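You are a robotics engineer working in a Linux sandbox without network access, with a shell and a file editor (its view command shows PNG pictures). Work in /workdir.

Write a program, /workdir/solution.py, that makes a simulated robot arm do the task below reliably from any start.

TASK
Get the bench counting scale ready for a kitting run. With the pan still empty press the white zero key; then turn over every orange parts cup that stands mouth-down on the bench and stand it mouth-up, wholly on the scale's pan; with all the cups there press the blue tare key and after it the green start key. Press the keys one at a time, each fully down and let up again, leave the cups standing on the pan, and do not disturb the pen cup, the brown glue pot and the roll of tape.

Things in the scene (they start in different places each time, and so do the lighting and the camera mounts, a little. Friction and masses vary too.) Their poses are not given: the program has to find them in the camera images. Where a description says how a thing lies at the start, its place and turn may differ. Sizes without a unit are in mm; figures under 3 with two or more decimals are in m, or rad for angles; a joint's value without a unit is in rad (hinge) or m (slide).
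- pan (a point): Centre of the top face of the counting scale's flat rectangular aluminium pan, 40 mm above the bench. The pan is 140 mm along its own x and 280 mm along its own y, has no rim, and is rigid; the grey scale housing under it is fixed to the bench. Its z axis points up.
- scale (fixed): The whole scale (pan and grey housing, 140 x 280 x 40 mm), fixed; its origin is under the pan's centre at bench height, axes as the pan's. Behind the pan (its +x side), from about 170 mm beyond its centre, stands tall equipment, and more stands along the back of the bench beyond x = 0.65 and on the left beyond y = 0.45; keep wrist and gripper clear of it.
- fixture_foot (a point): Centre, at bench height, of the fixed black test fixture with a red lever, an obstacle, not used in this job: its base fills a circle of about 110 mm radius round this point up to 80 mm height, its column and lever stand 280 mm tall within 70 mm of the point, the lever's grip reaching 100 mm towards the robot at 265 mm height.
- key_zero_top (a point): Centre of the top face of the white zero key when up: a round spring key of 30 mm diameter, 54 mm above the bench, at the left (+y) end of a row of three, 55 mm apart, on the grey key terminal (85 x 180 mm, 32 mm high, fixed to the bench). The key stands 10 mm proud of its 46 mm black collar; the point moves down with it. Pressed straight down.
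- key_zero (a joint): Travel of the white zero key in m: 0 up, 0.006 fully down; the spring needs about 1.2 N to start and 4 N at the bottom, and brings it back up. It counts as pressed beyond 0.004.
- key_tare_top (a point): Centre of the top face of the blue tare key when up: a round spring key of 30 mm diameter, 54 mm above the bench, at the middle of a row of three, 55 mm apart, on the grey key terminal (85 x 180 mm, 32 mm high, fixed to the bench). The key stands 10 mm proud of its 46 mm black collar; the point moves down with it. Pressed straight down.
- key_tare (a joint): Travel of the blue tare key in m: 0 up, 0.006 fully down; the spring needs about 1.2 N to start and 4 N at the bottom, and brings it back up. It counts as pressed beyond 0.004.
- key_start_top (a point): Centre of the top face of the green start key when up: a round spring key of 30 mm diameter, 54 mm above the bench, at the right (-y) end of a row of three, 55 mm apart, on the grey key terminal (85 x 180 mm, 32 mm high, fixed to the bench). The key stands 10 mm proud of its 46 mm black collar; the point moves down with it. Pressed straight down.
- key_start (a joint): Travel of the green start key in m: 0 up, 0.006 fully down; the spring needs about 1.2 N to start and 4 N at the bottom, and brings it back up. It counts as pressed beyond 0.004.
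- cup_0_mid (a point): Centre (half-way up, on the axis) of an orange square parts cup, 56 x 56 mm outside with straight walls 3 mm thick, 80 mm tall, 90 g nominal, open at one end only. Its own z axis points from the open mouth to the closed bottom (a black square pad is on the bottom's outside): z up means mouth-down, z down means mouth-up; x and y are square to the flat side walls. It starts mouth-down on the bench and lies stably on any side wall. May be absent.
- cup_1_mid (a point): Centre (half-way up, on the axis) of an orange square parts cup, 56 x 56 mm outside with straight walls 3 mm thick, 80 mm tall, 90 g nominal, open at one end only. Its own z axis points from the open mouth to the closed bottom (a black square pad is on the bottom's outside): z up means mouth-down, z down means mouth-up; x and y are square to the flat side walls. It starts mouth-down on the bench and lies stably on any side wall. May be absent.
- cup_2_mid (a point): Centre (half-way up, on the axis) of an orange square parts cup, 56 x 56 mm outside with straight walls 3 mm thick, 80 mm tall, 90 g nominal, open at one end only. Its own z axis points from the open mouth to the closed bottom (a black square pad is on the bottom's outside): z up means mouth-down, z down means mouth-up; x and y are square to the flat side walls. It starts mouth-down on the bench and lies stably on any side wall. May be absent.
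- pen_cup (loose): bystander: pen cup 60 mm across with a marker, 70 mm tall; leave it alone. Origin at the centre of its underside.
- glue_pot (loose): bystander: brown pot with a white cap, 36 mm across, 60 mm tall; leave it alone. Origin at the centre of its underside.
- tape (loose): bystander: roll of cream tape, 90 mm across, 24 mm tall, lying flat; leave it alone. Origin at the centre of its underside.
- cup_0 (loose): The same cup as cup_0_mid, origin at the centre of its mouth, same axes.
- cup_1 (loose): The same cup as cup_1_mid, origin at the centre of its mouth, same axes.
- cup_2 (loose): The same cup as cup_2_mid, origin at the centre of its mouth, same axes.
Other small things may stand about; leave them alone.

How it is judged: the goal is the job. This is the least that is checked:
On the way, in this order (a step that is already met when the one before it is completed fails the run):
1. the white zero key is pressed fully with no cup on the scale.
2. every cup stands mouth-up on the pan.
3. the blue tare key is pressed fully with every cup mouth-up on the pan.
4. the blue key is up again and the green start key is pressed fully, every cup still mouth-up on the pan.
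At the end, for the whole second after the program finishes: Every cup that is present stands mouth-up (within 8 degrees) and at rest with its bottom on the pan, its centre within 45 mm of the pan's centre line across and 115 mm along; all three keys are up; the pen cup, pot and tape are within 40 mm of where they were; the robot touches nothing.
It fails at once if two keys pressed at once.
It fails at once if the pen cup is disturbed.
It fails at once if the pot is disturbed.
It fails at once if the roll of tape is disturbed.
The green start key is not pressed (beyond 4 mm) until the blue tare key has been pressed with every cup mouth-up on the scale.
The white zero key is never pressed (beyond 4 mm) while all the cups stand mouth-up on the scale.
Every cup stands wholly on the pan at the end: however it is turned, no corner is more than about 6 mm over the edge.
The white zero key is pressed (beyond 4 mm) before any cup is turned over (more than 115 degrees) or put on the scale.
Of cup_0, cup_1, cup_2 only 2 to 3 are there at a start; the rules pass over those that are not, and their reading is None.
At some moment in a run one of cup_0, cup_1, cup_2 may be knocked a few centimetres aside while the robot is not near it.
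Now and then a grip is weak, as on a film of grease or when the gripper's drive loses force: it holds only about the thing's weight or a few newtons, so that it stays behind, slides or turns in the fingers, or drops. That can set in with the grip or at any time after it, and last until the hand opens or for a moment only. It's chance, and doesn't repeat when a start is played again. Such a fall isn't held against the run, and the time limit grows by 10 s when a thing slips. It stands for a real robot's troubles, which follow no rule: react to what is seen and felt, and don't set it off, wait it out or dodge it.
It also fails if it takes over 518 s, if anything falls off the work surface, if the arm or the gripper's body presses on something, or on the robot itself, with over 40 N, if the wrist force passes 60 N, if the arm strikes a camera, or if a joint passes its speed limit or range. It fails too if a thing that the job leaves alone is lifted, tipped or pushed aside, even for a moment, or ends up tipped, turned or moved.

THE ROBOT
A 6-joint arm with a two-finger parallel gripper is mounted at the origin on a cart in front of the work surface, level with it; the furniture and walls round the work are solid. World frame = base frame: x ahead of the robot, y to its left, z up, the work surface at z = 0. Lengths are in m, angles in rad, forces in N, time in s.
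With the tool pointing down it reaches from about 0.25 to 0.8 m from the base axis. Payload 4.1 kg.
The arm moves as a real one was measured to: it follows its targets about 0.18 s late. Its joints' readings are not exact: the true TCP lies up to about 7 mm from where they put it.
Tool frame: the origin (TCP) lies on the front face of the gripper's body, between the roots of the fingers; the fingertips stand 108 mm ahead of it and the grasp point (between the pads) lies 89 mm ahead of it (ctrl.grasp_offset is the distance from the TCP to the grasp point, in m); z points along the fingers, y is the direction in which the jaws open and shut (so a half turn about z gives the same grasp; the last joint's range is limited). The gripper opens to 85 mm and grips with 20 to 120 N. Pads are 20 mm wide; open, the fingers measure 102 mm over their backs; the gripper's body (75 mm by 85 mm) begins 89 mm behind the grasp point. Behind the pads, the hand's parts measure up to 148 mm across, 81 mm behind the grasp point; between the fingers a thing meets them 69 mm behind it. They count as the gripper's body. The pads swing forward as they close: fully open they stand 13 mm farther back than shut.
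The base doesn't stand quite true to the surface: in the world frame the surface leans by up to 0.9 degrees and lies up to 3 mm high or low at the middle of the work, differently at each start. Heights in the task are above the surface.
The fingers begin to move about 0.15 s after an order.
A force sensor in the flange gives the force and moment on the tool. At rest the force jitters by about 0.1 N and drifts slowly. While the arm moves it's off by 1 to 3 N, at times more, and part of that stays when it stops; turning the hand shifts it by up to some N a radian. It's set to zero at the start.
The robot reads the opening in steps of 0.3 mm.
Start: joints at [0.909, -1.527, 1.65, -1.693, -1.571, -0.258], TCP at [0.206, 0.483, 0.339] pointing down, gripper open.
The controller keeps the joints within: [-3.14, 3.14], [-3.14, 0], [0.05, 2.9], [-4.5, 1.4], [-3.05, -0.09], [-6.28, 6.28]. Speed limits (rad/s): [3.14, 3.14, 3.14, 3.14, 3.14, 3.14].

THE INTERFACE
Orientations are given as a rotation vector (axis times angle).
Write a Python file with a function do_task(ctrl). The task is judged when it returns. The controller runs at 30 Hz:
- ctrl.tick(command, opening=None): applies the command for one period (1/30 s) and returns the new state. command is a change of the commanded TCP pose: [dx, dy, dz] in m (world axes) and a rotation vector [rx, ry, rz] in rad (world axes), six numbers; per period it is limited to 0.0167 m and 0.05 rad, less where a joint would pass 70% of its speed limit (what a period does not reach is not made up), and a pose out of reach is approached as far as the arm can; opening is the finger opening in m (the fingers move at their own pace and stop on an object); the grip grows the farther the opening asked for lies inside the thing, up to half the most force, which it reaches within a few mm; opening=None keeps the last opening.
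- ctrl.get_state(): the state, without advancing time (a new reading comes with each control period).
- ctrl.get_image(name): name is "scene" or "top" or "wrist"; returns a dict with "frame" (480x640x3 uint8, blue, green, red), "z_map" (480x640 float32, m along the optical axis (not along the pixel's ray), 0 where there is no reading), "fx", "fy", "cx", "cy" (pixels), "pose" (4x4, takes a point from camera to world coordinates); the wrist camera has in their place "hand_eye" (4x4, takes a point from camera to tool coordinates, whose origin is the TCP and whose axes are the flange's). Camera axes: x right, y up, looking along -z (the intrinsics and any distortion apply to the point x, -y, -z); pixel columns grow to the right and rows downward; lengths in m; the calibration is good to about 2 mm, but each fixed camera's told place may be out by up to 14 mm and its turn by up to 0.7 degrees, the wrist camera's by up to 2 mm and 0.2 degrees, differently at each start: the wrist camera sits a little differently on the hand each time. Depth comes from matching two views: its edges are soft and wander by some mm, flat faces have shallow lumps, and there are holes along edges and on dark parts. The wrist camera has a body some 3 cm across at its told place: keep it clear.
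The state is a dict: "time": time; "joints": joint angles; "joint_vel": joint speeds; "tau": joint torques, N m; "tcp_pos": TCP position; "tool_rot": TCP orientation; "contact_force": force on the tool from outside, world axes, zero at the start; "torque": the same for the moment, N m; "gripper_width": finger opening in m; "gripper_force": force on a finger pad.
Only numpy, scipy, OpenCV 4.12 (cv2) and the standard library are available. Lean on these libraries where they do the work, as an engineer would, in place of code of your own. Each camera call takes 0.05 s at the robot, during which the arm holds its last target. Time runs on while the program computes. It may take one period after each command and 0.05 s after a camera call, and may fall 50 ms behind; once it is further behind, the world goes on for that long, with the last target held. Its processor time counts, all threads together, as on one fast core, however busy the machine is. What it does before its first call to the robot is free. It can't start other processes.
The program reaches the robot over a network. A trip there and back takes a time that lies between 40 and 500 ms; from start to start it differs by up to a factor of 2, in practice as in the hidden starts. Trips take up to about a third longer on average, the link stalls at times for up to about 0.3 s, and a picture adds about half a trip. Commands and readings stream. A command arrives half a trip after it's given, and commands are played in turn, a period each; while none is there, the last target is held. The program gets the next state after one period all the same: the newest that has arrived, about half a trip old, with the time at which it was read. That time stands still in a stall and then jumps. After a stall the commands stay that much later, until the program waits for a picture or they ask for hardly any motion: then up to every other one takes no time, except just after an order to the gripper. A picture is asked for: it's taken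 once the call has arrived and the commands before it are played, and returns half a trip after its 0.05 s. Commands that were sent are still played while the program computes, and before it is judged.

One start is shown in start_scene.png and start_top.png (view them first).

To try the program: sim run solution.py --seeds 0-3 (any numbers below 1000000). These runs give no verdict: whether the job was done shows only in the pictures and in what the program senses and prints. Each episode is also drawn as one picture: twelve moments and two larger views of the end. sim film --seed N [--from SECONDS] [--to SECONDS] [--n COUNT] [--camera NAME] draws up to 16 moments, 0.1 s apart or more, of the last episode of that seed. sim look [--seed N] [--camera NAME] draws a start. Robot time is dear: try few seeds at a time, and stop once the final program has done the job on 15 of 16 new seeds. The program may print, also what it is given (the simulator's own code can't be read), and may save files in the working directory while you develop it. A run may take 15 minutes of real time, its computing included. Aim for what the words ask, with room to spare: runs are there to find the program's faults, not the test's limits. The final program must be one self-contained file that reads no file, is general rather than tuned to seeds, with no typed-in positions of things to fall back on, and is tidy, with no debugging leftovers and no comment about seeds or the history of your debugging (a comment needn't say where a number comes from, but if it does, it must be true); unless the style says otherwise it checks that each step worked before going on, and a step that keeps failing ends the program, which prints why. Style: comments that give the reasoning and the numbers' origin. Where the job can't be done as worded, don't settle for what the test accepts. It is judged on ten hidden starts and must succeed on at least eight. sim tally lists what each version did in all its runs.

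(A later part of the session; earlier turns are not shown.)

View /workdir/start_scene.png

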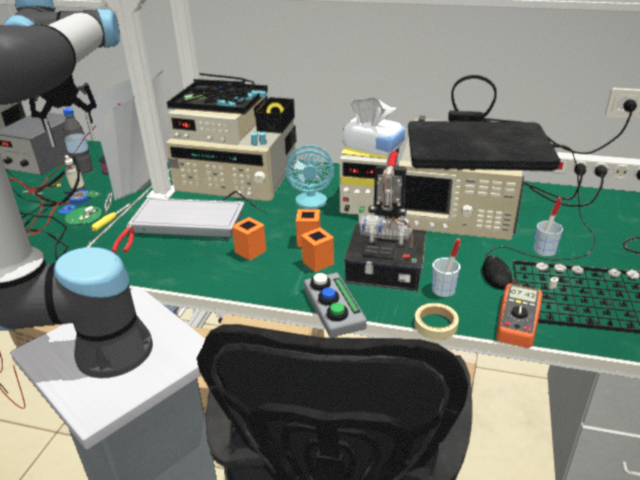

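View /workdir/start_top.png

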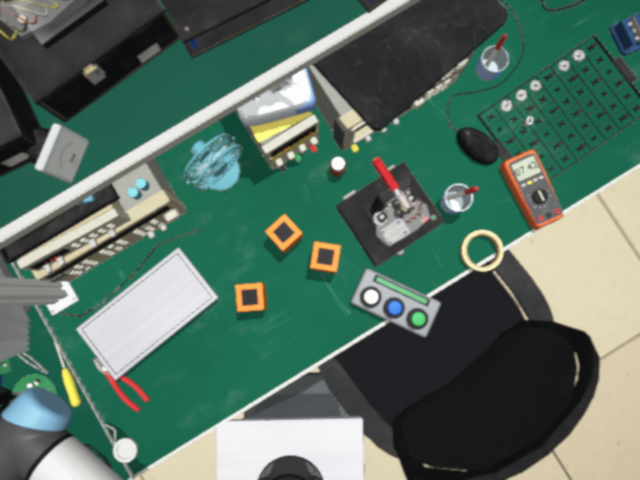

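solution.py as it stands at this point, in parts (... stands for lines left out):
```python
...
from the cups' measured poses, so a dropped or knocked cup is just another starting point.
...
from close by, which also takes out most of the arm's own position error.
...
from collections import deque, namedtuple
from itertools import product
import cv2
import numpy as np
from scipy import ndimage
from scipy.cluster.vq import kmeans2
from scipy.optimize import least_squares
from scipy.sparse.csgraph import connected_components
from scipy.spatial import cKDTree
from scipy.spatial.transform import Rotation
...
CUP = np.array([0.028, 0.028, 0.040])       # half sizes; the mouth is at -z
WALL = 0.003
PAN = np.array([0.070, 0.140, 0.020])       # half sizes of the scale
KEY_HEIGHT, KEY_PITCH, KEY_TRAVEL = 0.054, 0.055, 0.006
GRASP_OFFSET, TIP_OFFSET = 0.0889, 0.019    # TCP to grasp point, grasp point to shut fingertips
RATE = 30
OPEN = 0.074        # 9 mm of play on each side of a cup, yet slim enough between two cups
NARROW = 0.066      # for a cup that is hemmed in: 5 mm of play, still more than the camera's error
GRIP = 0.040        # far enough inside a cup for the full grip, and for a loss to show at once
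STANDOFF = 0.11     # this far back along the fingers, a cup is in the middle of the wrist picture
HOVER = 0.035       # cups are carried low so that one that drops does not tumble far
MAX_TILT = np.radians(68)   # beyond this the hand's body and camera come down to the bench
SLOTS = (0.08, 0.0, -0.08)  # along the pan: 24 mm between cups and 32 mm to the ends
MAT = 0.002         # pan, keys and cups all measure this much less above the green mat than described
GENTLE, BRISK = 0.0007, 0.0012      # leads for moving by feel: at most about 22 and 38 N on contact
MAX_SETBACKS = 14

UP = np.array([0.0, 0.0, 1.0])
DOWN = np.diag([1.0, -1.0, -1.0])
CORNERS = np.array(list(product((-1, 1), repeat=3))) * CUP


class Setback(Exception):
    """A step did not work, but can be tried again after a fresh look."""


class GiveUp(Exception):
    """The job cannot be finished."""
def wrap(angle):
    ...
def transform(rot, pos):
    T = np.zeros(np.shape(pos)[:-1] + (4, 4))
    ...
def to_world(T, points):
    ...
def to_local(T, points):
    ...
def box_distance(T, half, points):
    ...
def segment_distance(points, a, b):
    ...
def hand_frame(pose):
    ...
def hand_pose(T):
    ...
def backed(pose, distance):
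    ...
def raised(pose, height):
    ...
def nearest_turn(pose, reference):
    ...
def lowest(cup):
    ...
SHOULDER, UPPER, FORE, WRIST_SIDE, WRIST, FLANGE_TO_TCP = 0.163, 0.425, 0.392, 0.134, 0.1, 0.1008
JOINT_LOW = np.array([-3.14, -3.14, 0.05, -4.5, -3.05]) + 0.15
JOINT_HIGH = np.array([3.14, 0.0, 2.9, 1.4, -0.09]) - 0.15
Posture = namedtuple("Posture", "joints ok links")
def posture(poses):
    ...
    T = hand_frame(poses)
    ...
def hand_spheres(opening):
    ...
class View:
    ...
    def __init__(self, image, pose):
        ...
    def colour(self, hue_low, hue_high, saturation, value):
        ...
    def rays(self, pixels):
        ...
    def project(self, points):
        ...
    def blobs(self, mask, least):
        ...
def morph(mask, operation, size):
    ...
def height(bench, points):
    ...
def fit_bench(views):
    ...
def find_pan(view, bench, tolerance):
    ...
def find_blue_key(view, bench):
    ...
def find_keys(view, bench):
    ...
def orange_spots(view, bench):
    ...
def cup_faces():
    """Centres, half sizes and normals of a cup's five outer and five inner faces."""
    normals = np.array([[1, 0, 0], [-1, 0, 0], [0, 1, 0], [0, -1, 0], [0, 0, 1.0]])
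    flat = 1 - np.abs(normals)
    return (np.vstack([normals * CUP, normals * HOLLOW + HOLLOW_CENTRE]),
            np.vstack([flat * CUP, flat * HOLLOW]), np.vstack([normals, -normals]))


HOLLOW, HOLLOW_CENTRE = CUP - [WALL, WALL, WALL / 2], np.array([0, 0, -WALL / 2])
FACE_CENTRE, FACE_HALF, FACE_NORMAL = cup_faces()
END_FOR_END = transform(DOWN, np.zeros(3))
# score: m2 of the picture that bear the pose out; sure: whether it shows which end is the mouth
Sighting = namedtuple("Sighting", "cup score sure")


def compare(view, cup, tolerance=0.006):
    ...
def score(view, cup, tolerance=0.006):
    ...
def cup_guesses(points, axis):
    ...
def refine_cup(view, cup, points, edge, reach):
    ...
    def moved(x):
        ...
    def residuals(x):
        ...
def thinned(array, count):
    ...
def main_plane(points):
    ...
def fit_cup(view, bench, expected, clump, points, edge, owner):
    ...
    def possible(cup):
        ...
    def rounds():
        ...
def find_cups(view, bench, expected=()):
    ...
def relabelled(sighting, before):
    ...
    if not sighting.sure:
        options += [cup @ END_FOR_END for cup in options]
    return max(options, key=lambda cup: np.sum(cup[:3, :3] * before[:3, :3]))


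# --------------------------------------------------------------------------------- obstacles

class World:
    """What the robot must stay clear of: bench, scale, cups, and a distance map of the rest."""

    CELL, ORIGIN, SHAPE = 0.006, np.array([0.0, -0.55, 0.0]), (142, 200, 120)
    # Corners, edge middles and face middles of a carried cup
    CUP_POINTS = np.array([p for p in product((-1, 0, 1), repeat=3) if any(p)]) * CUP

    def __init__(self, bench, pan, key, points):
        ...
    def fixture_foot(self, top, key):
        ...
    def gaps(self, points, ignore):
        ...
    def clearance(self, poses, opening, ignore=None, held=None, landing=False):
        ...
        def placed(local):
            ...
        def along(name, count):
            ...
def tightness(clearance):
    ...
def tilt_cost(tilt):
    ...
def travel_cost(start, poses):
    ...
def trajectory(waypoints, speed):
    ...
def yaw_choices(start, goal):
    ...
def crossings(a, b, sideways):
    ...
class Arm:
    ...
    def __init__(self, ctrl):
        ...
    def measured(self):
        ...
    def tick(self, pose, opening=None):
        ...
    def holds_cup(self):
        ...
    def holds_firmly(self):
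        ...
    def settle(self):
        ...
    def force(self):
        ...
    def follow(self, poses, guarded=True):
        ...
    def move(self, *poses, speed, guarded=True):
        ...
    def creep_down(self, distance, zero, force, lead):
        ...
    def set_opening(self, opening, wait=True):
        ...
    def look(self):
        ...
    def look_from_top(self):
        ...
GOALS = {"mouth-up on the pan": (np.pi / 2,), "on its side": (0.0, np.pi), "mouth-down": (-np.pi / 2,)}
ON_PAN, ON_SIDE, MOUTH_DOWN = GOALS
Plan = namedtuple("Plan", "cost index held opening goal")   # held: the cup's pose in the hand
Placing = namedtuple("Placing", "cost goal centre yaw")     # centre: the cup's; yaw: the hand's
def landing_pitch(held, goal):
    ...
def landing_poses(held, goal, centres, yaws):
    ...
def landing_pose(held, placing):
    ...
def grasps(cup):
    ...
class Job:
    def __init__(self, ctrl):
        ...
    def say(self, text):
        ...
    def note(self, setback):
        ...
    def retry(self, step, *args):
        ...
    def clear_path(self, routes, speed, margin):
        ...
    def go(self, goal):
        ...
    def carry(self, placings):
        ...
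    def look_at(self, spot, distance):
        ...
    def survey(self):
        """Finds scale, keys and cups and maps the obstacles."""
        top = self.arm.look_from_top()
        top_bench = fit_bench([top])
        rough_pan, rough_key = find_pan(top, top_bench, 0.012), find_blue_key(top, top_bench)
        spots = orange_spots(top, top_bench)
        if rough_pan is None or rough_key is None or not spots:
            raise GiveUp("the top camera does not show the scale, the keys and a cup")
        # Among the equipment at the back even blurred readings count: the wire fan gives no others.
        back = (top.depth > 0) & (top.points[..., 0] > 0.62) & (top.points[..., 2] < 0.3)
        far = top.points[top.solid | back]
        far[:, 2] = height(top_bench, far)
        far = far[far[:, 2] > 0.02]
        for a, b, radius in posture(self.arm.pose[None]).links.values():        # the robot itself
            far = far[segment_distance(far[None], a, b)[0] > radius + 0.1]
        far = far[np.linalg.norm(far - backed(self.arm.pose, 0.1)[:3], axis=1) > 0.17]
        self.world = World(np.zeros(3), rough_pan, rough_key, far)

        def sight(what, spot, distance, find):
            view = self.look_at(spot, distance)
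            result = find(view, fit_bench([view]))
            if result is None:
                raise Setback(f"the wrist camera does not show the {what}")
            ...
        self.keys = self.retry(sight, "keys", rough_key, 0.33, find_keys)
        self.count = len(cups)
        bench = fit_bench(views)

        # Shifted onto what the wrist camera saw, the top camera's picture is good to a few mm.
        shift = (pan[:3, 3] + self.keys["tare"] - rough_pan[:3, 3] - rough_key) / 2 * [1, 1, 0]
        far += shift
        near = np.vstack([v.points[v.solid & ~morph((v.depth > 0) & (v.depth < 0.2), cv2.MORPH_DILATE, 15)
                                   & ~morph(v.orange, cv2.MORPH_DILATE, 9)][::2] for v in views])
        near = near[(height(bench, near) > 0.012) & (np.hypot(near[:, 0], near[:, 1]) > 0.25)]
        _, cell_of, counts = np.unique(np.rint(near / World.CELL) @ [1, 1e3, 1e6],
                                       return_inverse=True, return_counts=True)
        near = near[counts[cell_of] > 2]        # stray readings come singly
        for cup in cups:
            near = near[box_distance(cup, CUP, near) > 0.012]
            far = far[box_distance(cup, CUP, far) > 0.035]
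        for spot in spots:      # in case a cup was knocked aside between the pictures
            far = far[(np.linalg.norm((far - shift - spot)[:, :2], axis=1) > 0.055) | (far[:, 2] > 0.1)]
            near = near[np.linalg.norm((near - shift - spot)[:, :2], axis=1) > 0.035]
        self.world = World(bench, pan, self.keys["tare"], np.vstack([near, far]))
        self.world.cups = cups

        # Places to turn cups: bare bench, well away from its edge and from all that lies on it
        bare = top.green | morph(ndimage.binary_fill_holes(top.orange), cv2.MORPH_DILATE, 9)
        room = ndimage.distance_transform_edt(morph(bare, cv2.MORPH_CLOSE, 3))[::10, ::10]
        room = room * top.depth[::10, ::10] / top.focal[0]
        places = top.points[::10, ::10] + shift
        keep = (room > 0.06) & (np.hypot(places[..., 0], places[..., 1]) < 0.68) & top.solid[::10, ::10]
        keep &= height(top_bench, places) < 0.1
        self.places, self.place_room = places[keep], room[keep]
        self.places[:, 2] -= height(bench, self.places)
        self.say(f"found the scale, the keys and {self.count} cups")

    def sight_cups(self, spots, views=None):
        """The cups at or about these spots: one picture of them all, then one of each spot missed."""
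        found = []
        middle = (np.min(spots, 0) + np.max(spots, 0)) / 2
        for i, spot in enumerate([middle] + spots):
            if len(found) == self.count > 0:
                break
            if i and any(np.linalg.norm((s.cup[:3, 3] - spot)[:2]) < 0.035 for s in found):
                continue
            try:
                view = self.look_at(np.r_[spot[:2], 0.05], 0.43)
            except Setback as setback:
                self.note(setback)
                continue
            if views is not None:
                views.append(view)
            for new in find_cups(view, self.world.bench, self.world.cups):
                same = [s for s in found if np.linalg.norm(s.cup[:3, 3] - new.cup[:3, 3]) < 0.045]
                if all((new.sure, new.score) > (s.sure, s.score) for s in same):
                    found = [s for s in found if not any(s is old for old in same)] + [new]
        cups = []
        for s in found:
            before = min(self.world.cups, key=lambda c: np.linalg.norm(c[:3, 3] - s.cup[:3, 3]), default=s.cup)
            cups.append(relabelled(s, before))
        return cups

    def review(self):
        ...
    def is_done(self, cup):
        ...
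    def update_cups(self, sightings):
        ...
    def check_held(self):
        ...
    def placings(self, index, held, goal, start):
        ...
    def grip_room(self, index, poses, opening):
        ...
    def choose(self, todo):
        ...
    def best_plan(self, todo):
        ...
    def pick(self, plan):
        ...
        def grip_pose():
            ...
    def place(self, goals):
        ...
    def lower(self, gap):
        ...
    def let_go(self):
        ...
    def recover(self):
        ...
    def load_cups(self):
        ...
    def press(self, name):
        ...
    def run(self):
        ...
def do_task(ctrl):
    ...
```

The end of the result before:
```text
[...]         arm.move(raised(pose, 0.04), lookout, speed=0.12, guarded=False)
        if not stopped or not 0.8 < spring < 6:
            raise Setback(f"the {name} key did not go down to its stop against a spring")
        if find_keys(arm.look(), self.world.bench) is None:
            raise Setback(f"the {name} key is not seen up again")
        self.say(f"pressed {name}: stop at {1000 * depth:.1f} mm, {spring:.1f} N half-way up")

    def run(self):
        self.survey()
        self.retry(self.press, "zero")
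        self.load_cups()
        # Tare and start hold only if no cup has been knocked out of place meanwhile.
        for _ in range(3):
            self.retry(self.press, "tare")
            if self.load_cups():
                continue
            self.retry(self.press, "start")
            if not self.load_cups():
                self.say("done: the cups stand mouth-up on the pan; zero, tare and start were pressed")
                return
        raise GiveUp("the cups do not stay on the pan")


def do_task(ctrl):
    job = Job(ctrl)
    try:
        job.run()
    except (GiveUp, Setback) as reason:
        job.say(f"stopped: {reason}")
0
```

```bash
cd /workdir; python3 - <<'E'
exec(open('ed.py').read())
rep('''            for new in find_cups(view, self.world.bench, self.world.cups):
''','''            # A cup that this picture clearly contradicts has been knocked aside since the last one.
            found = [s for s in found if score(view, s.cup, 0.014) > -0.001]
            for new in find_cups(view, self.world.bench, self.world.cups):
''')
rep("seed=0","rng=0")
rep("HOLLOW, HOLLOW_CENTRE = CUP - [WALL, WALL, WALL / 2], np.array([0, 0, -WALL / 2])\n","")
rep("CORNERS = np.array(list(product((-1, 1), repeat=3))) * CUP\n","CORNERS = np.array(list(product((-1, 1), repeat=3))) * CUP\nHOLLOW, HOLLOW_CENTRE = CUP - [WALL, WALL, WALL / 2], np.array([0, 0, -WALL / 2])\n")
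between("        # Among the equipment at the back even","        self.world = World(np.zeros(3)",'''        far = top_obstacles(top, top_bench, self.arm.pose)
''')
between("        near = np.vstack([v.points","        for cup in cups:\n            near",'''        near = wrist_obstacles(views, bench)
''')
between("\n        # Places to turn cups: bare","        self.say(f\"found the scale",'''        self.places, self.place_room = bare_places(top, top_bench)
        self.places += shift
        self.places[:, 2] -= height(bench, self.places)
''')
rep('''class World:
''','''def top_obstacles(top, bench, hand):
    """Points of the top picture that stand above the bench and are not the robot, levelled."""
    # Among the equipment at the back even blurred readings count: the wire fan gives no others.
    back = (top.depth > 0) & (top.points[..., 0] > 0.62) & (top.points[..., 2] < 0.3)
    points = top.points[top.solid | back]
    points[:, 2] = height(bench, points)
    points = points[points[:, 2] > 0.02]
    for a, b, radius in posture(hand[None]).links.values():
        points = points[segment_distance(points[None], a, b)[0] > radius + 0.1]
    return points[np.linalg.norm(points - backed(hand, 0.1)[:3], axis=1) > 0.17]


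def wrist_obstacles(views, bench):
    """Points of the wrist pictures that stand above the bench and are neither robot nor cup."""
    clouds = []
    for view in views:
        hand = morph((view.depth > 0) & (view.depth < 0.2), cv2.MORPH_DILATE, 15)
        clouds.append(view.points[view.solid & ~hand & ~morph(view.orange, cv2.MORPH_DILATE, 9)][::2])
    points = np.vstack(clouds)
    points = points[(height(bench, points) > 0.012) & (np.hypot(points[:, 0], points[:, 1]) > 0.25)]
    _, cell_of, counts = np.unique(np.rint(points / World.CELL) @ [1, 1e3, 1e6],
                                   return_inverse=True, return_counts=True)
    return points[counts[cell_of] > 2]          # stray readings come singly


def bare_places(top, bench):
    """Places to turn cups, with their distance from the bench's edge and from all that lies on it."""
    bare = top.green | morph(ndimage.binary_fill_holes(top.orange), cv2.MORPH_DILATE, 9)
    room = ndimage.distance_transform_edt(morph(bare, cv2.MORPH_CLOSE, 3)) * top.depth / top.focal[0]
    places, room, solid = top.points[::10, ::10], room[::10, ::10], top.solid[::10, ::10]
    keep = solid & (room > 0.06) & (np.hypot(places[..., 0], places[..., 1]) < 0.68)
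    keep &= height(bench, places) < 0.1         # the shelf is green too
    return places[keep], room[keep]


class World:
''')
save()
E
python3 -m py_compile solution.py; time sim run solution.py --seeds 100-107 > f1.txt; grep -v "set a cup" f1.txt
```

```text
seed 100: ran (225.1 s, 10.14 s of it while the program computed)
  peaks (forces smoothed over 0.04 s; joint_speed as a share of its limit): {'wrist_N': 25.2, 'joint_speed': 0.42}
  printed:
       9.1 s  found the scale, the keys and 2 cups
      24.2 s  pressed zero: stop at 5.1 mm, 2.6 N half-way up
      37.7 s  setback: the grip went weak
     118.4 s  setback: a weak grip: the cup slid 23 mm as it was lifted
     199.9 s  pressed tare: stop at 5.3 mm, 2.3 N half-way up
     219.2 s  pressed start: stop at 5.1 mm, 2.3 N half-way up
     222.9 s  done: the cups stand mouth-up on the pan; zero, tare and start were pressed
seed 101: ran (179.62 s, 5.47 s of it while the program computed)
  peaks (forces smoothed over 0.04 s; joint_speed as a share of its limit): {'wrist_N': 20.3, 'joint_speed': 0.41}
  printed:
       8.5 s  found the scale, the keys and 2 cups
      23.9 s  pressed zero: stop at 6.5 mm, 2.4 N half-way up
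     155.6 s  pressed tare: stop at 6.5 mm, 2.2 N half-way up
     174.3 s  pressed start: stop at 6.3 mm, 2.5 N half-way up
     177.6 s  done: the cups stand mouth-up on the pan; zero, tare and start were pressed
seed 102: ran (205.77 s, 7.12 s of it while the program computed)
  peaks (forces smoothed over 0.04 s; joint_speed as a share of its limit): {'wrist_N': 16.86, 'joint_speed': 0.41}
  printed:
       9.0 s  found the scale, the keys and 2 cups
      22.2 s  pressed zero: stop at 4.0 mm, 2.5 N half-way up
      50.1 s  setback: a weak grip: the cup slid 0 mm as it was lifted
     140.4 s  the cup lies otherwise than thought
     182.7 s  pressed tare: stop at 3.8 mm, 2.0 N half-way up
     199.9 s  pressed start: stop at 3.6 mm, 2.4 N half-way up
     203.6 s  done: the cups stand mouth-up on the pan; zero, tare and start were pressed
seed 103: ran (194.39 s, 5.2 s of it while the program computed)
  peaks (forces smoothed over 0.04 s; joint_speed as a share of its limit): {'wrist_N': 16.37, 'joint_speed': 0.42}
  printed:
       8.7 s  found the scale, the keys and 2 cups
      23.7 s  pressed zero: stop at 5.6 mm, 2.0 N half-way up
     169.1 s  pressed tare: stop at 4.7 mm, 2.2 N half-way up
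     188.4 s  pressed start: stop at 5.6 mm, 2.2 N half-way up
     192.2 s  done: the cups stand mouth-up on the pan; zero, tare and start were pressed
seed 104: ran (191.3 s, 6.49 s of it while the program computed)
  peaks (forces smoothed over 0.04 s; joint_speed as a share of its limit): {'wrist_N': 17.94, 'joint_speed': 0.41}
  printed:
       8.7 s  found the scale, the keys and 2 cups
      25.2 s  pressed zero: stop at 7.7 mm, 2.4 N half-way up
     164.6 s  pressed tare: stop at 7.9 mm, 2.2 N half-way up
     185.5 s  pressed start: stop at 8.0 mm, 2.1 N half-way up
     189.0 s  done: the cups stand mouth-up on the pan; zero, tare and start were pressed
seed 105: ran (217.05 s, 6.19 s of it while the program computed)
  peaks (forces smoothed over 0.04 s; joint_speed as a share of its limit): {'wrist_N': 24.13, 'joint_speed': 0.41}
  printed:
       9.7 s  found the scale, the keys and 2 cups
      26.3 s  pressed zero: stop at 5.7 mm, 2.4 N half-way up
     105.0 s  setback: the grip went weak
     190.1 s  pressed tare: stop at 4.2 mm, 2.3 N half-way up
     210.6 s  pressed start: stop at 5.3 mm, 2.7 N half-way up
     214.7 s  done: the cups stand mouth-up on the pan; zero, tare and start were pressed
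seed 106: ran (194.27 s, 5.87 s of it while the program computed)
  peaks (forces smoothed over 0.04 s; joint_speed as a share of its limit): {'wrist_N': 15.75, 'joint_speed': 0.42}
  printed:
       8.5 s  found the scale, the keys and 2 cups
      23.1 s  pressed zero: stop at 5.1 mm, 2.3 N half-way up
     171.1 s  pressed tare: stop at 5.2 mm, 2.2 N half-way up
     188.8 s  pressed start: stop at 5.1 mm, 2.2 N half-way up
     192.2 s  done: the cups stand mouth-up on the pan; zero, tare and start were pressed
seed 107: ran (293.79 s, 9.68 s of it while the program computed)
  peaks (forces smoothed over 0.04 s; joint_speed as a share of its limit): {'wrist_N': 16.78, 'joint_speed': 0.42}
  printed:
       9.6 s  found the scale, the keys and 3 cups
      25.7 s  pressed zero: stop at 4.7 mm, 2.4 N half-way up
     266.8 s  pressed tare: stop at 4.7 mm, 2.5 N half-way up
     287.2 s  pressed start: stop at 4.4 mm, 2.5 N half-way up
     291.3 s  done: the cups stand mouth-up on the pan; zero, tare and start were pressed
seed 100 drawn, picture: /workdir/pics/film_36_100.png
seed 101 drawn, picture: /workdir/pics/film_36_101.png
seed 102 drawn, picture: /workdir/pics/film_36_102.png
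seed 103 drawn, picture: /workdir/pics/film_36_103.png
seed 104 drawn, picture: /workdir/pics/film_36_104.png
seed 105 drawn, picture: /workdir/pics/film_36_105.png
seed 106 drawn, picture: /workdir/pics/film_36_106.png
seed 107 drawn, picture: /workdir/pics/film_36_107.png
8 run

real	15m6.490s
user	0m0.058s
sys	0m0.004s
```

```bash
cd /workdir; sim run solution.py --seeds 108-115 > f2.txt; grep -v "set a cup" f2.txt; python3 -c "
import cv2,numpy as np,glob
for k,r in enumerate((range(100,108),range(108,116))):
    a=[cv2.imread(sorted(glob.glob('pics/film_*_%d.png'%s))[-1])[675:] for s in r]
    for s,i in zip(r,a):cv2.putText(i,str(s),(10,440),0,1.2,(0,255,255),3)
    cv2.imwrite('e%d.png'%k,cv2.resize(np.vstack([np.hstack(a[i:i+2]) for i in range(0,8,2)]),None,fx=.8,fy=.8,interpolation=cv2.INTER_AREA))"
```

View /workdir/e0.png

View /workdir/e1.png

```text
seed 108: ran (237.55 s, 10.53 s of it while the program computed)
  peaks (forces smoothed over 0.04 s; joint_speed as a share of its limit): {'wrist_N': 16.44, 'joint_speed': 0.41}
  printed:
       8.3 s  found the scale, the keys and 3 cups
      21.7 s  pressed zero: stop at 4.4 mm, 2.4 N half-way up
     111.0 s  the cup lies otherwise than thought
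     214.2 s  pressed tare: stop at 4.6 mm, 2.1 N half-way up
     231.7 s  pressed start: stop at 4.5 mm, 2.2 N half-way up
     235.2 s  done: the cups stand mouth-up on the pan; zero, tare and start were pressed
seed 109: ran (197.22 s, 5.8 s of it while the program computed)
  peaks (forces smoothed over 0.04 s; joint_speed as a share of its limit): {'wrist_N': 16.08, 'joint_speed': 0.42}
  printed:
      10.7 s  found the scale, the keys and 2 cups
      26.0 s  pressed zero: stop at 7.0 mm, 2.7 N half-way up
     118.7 s  setback: the grip went weak
     172.1 s  pressed tare: stop at 7.0 mm, 2.4 N half-way up
     191.5 s  pressed start: stop at 6.5 mm, 2.5 N half-way up
     195.2 s  done: the cups stand mouth-up on the pan; zero, tare and start were pressed
seed 110: ran (296.96 s, 15.77 s of it while the program computed)
  peaks (forces smoothed over 0.04 s; joint_speed as a share of its limit): {'wrist_N': 16.9, 'joint_speed': 0.41}
  printed:
       8.9 s  found the scale, the keys and 3 cups
      24.0 s  pressed zero: stop at 5.9 mm, 2.2 N half-way up
      39.9 s  setback: a weak grip: the cup slid 23 mm as it was lifted
      52.3 s  setback: the grip went weak
     155.4 s  setback: a weak grip: the cup slid 35 mm as it was lifted
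     272.4 s  pressed tare: stop at 5.6 mm, 2.5 N half-way up
     291.3 s  pressed start: stop at 5.8 mm, 2.1 N half-way up
     294.7 s  done: the cups stand mouth-up on the pan; zero, tare and start were pressed
seed 111: ran (247.92 s, 9.34 s of it while the program computed)
  peaks (forces smoothed over 0.04 s; joint_speed as a share of its limit): {'wrist_N': 16.84, 'joint_speed': 0.42}
  printed:
      14.3 s  found the scale, the keys and 2 cups
      32.8 s  pressed zero: stop at 6.8 mm, 2.6 N half-way up
     158.7 s  setback: a weak grip: the cup slid 35 mm as it was lifted
     218.6 s  pressed tare: stop at 6.9 mm, 2.4 N half-way up
     241.5 s  pressed start: stop at 6.6 mm, 2.4 N half-way up
     245.4 s  done: the cups stand mouth-up on the pan; zero, tare and start were pressed
seed 112: ran (271.06 s, 8.13 s of it while the program computed)
  peaks (forces smoothed over 0.04 s; joint_speed as a share of its limit): {'wrist_N': 21.7, 'joint_speed': 0.41}
  printed:
      13.4 s  found the scale, the keys and 2 cups
      30.7 s  pressed zero: stop at 6.6 mm, 2.5 N half-way up
      47.4 s  setback: a weak grip: the cup slid 23 mm as it was lifted
      90.6 s  setback: the grip went weak
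     190.5 s  setback: a weak grip: the cup slid 1 mm as it was lifted
     243.7 s  pressed tare: stop at 6.3 mm, 2.4 N half-way up
     264.9 s  pressed start: stop at 6.3 mm, 2.7 N half-way up
     268.8 s  done: the cups stand mouth-up on the pan; zero, tare and start were pressed
seed 113: ran (181.77 s, 5.39 s of it while the program computed)
  peaks (forces smoothed over 0.04 s; joint_speed as a share of its limit): {'wrist_N': 16.94, 'joint_speed': 0.41}
  printed:
       8.2 s  found the scale, the keys and 2 cups
      24.0 s  pressed zero: stop at 7.2 mm, 2.2 N half-way up
     157.0 s  pressed tare: stop at 6.7 mm, 2.1 N half-way up
     176.1 s  pressed start: stop at 6.8 mm, 2.6 N half-way up
     179.6 s  done: the cups stand mouth-up on the pan; zero, tare and start were pressed
seed 114: ran (185.29 s, 6.86 s of it while the program computed)
  peaks (forces smoothed over 0.04 s; joint_speed as a share of its limit): {'wrist_N': 16.19, 'joint_speed': 0.42}
  printed:
       8.3 s  found the scale, the keys and 2 cups
      23.1 s  pressed zero: stop at 6.2 mm, 2.4 N half-way up
     161.7 s  pressed tare: stop at 6.3 mm, 2.4 N half-way up
     180.0 s  pressed start: stop at 6.3 mm, 2.5 N half-way up
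     183.2 s  done: the cups stand mouth-up on the pan; zero, tare and start were pressed
seed 115: ran (211.49 s, 5.26 s of it while the program computed)
  peaks (forces smoothed over 0.04 s; joint_speed as a share of its limit): {'wrist_N': 19.24, 'joint_speed': 0.41}
  printed:
       9.6 s  found the scale, the keys and 2 cups
      27.7 s  pressed zero: stop at 6.5 mm, 2.1 N half-way up
     183.6 s  pressed tare: stop at 6.0 mm, 2.3 N half-way up
     205.1 s  pressed start: stop at 5.9 mm, 2.3 N half-way up
     209.1 s  done: the cups stand mouth-up on the pan; zero, tare and start were pressed
seed 108 drawn, picture: /workdir/pics/film_44_108.png
seed 109 drawn, picture: /workdir/pics/film_44_109.png
seed 110 drawn, picture: /workdir/pics/film_44_110.png
seed 111 drawn, picture: /workdir/pics/film_44_111.png
seed 112 drawn, picture: /workdir/pics/film_44_112.png
seed 113 drawn, picture: /workdir/pics/film_44_113.png
seed 114 drawn, picture: /workdir/pics/film_44_114.png
seed 115 drawn, picture: /workdir/pics/film_44_115.png
8 run
```

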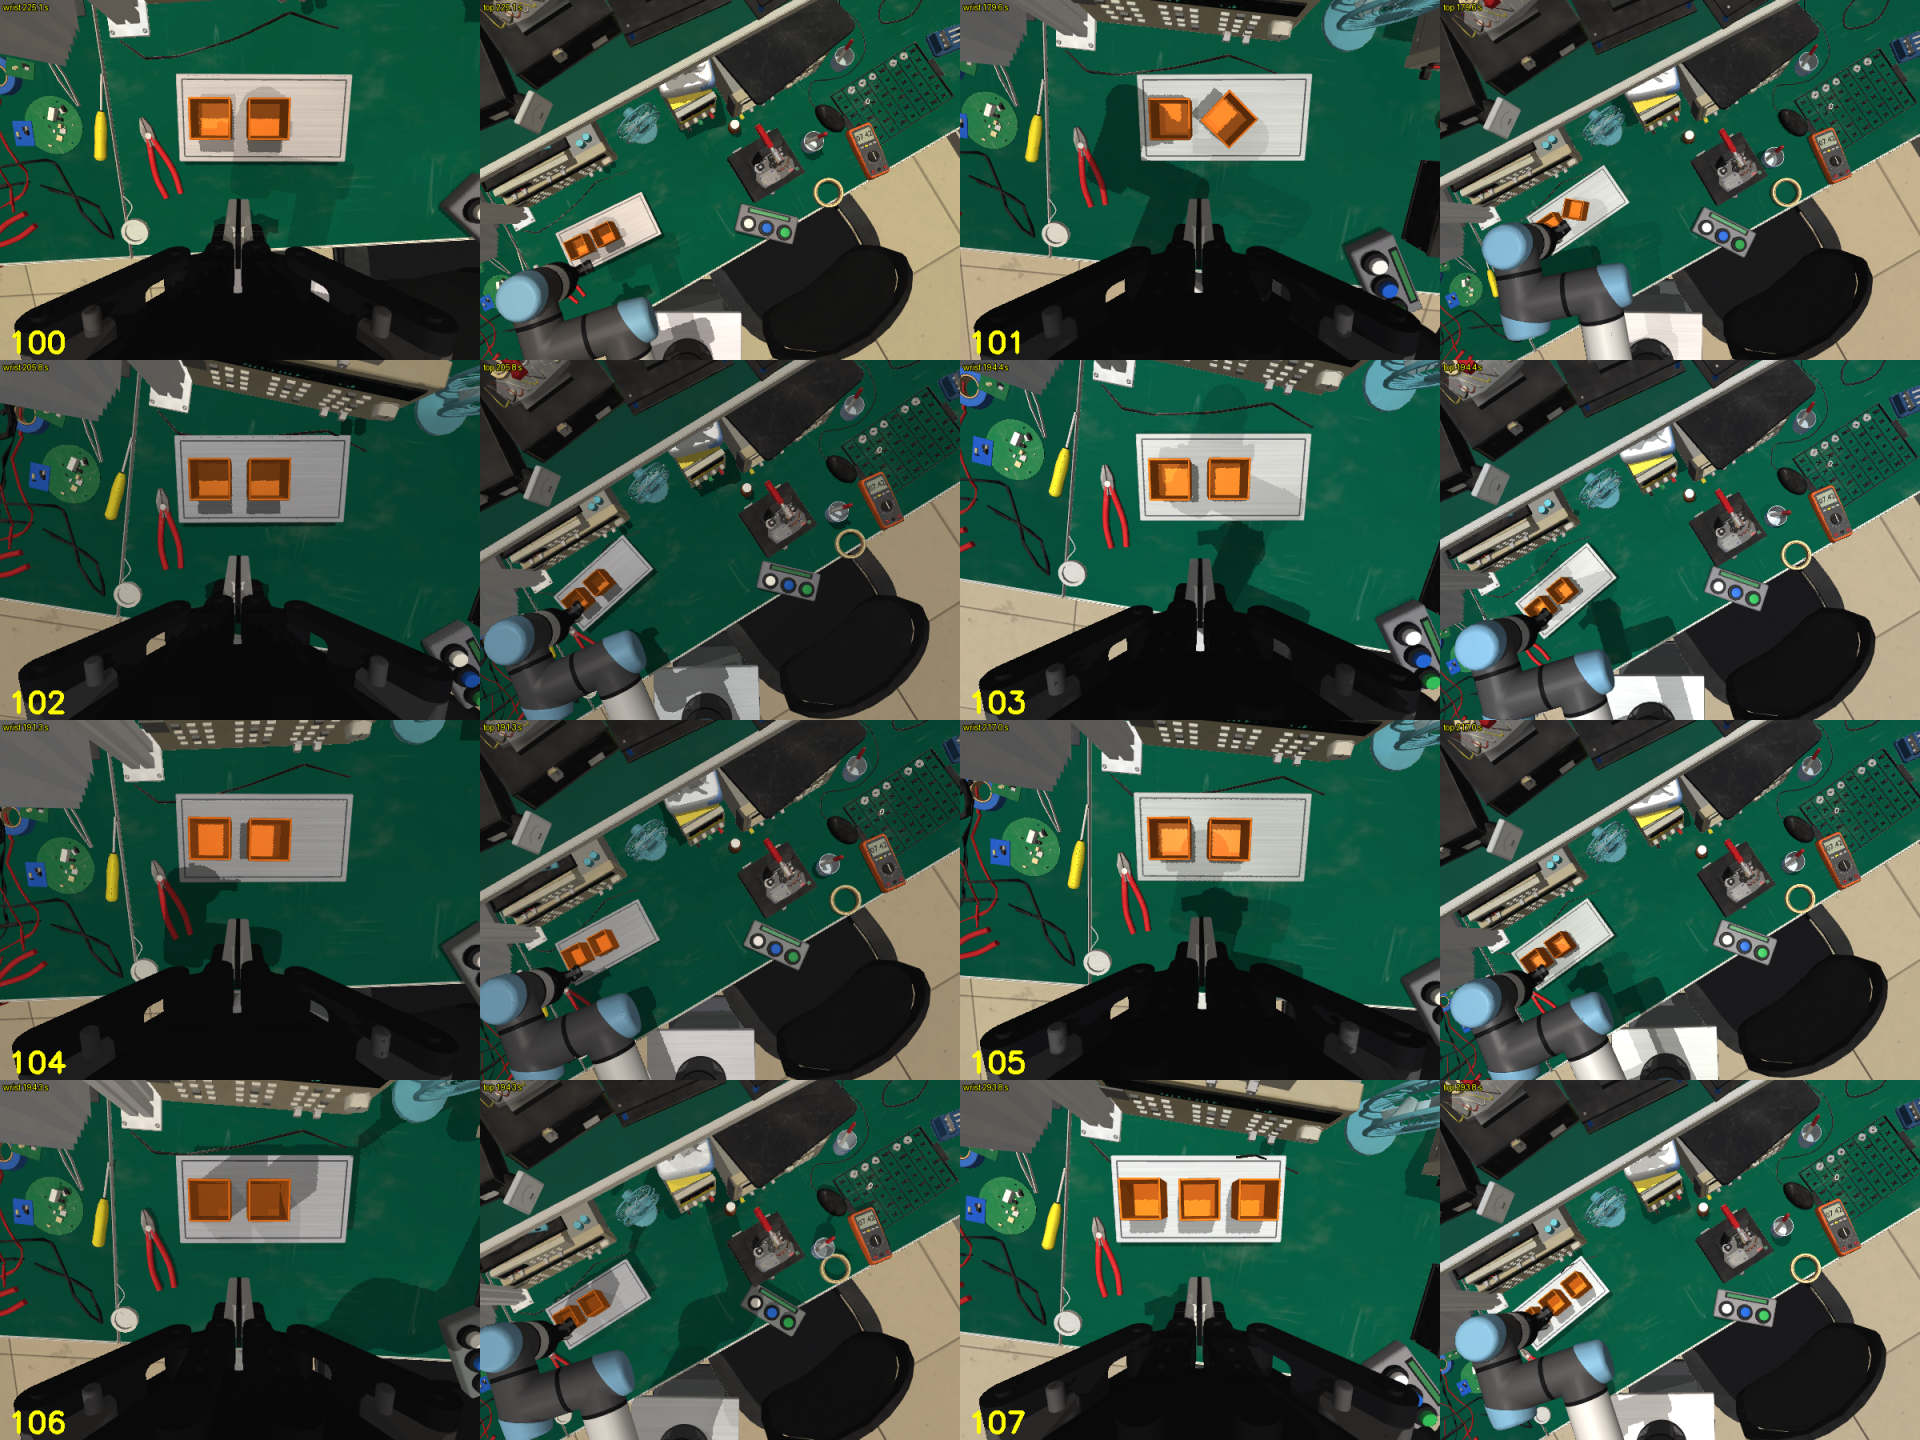

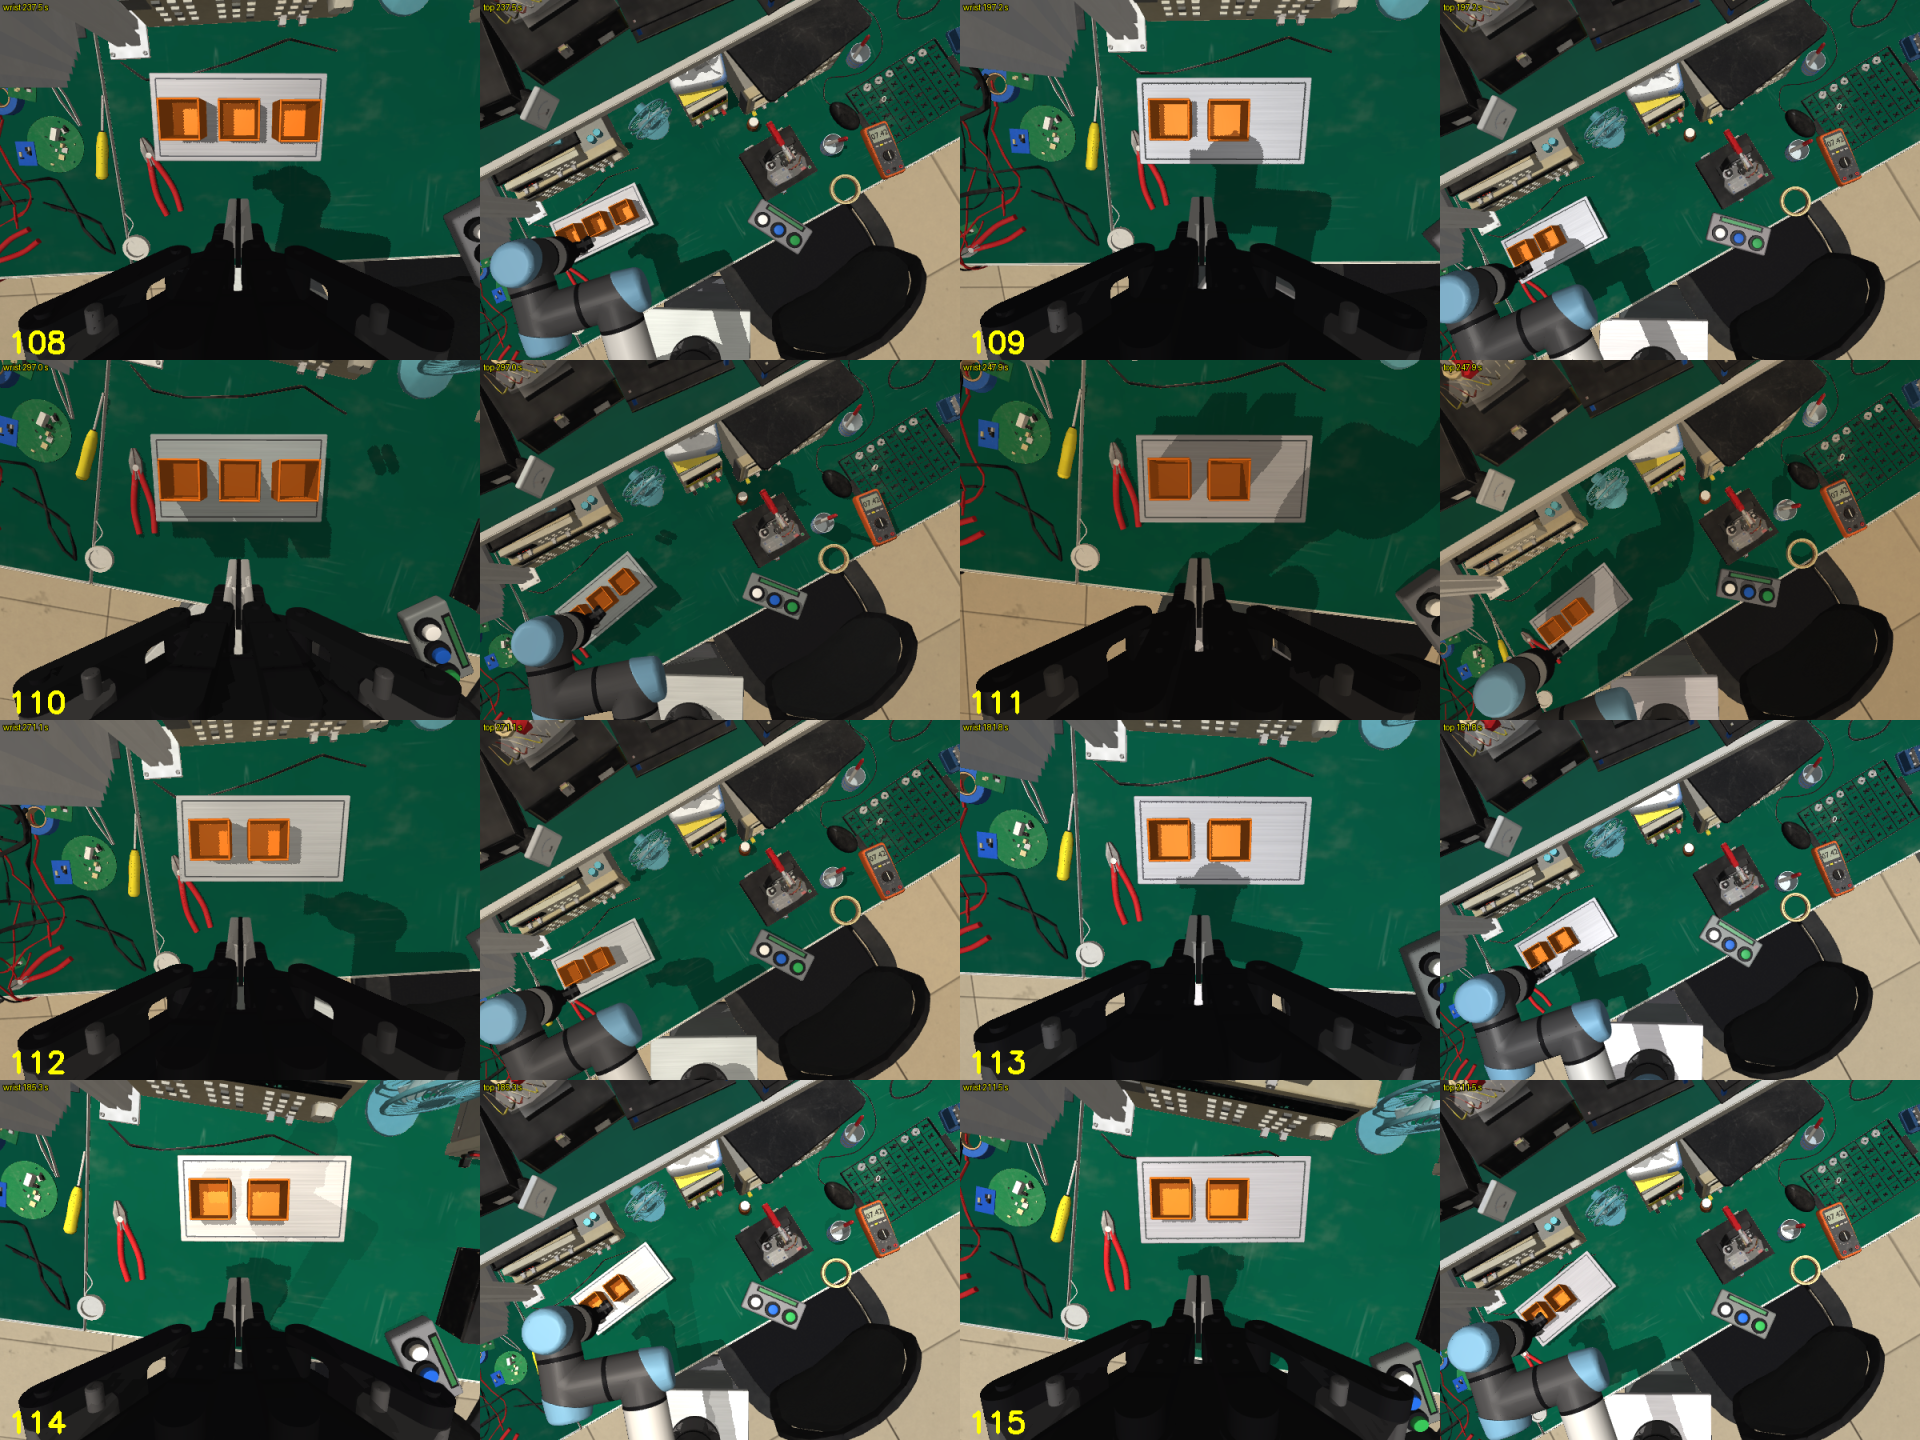

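```bash
cd /workdir; sim tally; grep -c "setback" f1.txt f2.txt; grep -ni "seed\|debug\|open(\|pickle" solution.py; rm -rf d __pycache__
```

```text
version 1, cap.py: 1 runs, on seeds 2; peak wrist force 0 N, highest fall 0 mm, largest shift of a thing to be left alone 0 mm
version 2, ex1.py: 1 runs, on seeds 2; peak wrist force 60 N, highest fall 0 mm, largest shift of a thing to be left alone 0 mm
version 3, ex1.py: 1 runs, on seeds 2; peak wrist force 30 N, highest fall 0 mm, largest shift of a thing to be left alone 0 mm
version 4, dev.py: 1 runs, on seeds 2; peak wrist force 19 N, highest fall 22 mm, largest shift of a thing to be left alone 0 mm
version 5, dev.py: 4 runs, on seeds 3-6; peak wrist force 20 N, highest fall 0 mm, largest shift of a thing to be left alone 0 mm
version 6, dev.py: 8 runs, on seeds 7-14; peak wrist force 42 N, highest fall 0 mm, largest shift of a thing to be left alone 0 mm
version 7, devdrop.py: 4 runs, on seeds 14-17; peak wrist force 64 N, highest fall 78 mm, largest shift of a thing to be left alone 0 mm
version 8, devdrop.py: 4 runs, on seeds 16-19; peak wrist force 65 N, highest fall 58 mm, largest shift of a thing to be left alone 0 mm
version 9, devdrop.py: 4 runs, on seeds 16,18,20-21; peak wrist force 41 N, highest fall 42 mm, largest shift of a thing to be left alone 0 mm
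version 10, solution.py as it stands: 16 runs, on seeds 100-115; peak wrist force 25 N, highest fall 0 mm, largest shift of a thing to be left alone 0 mm
f1.txt:4
f2.txt:8
```

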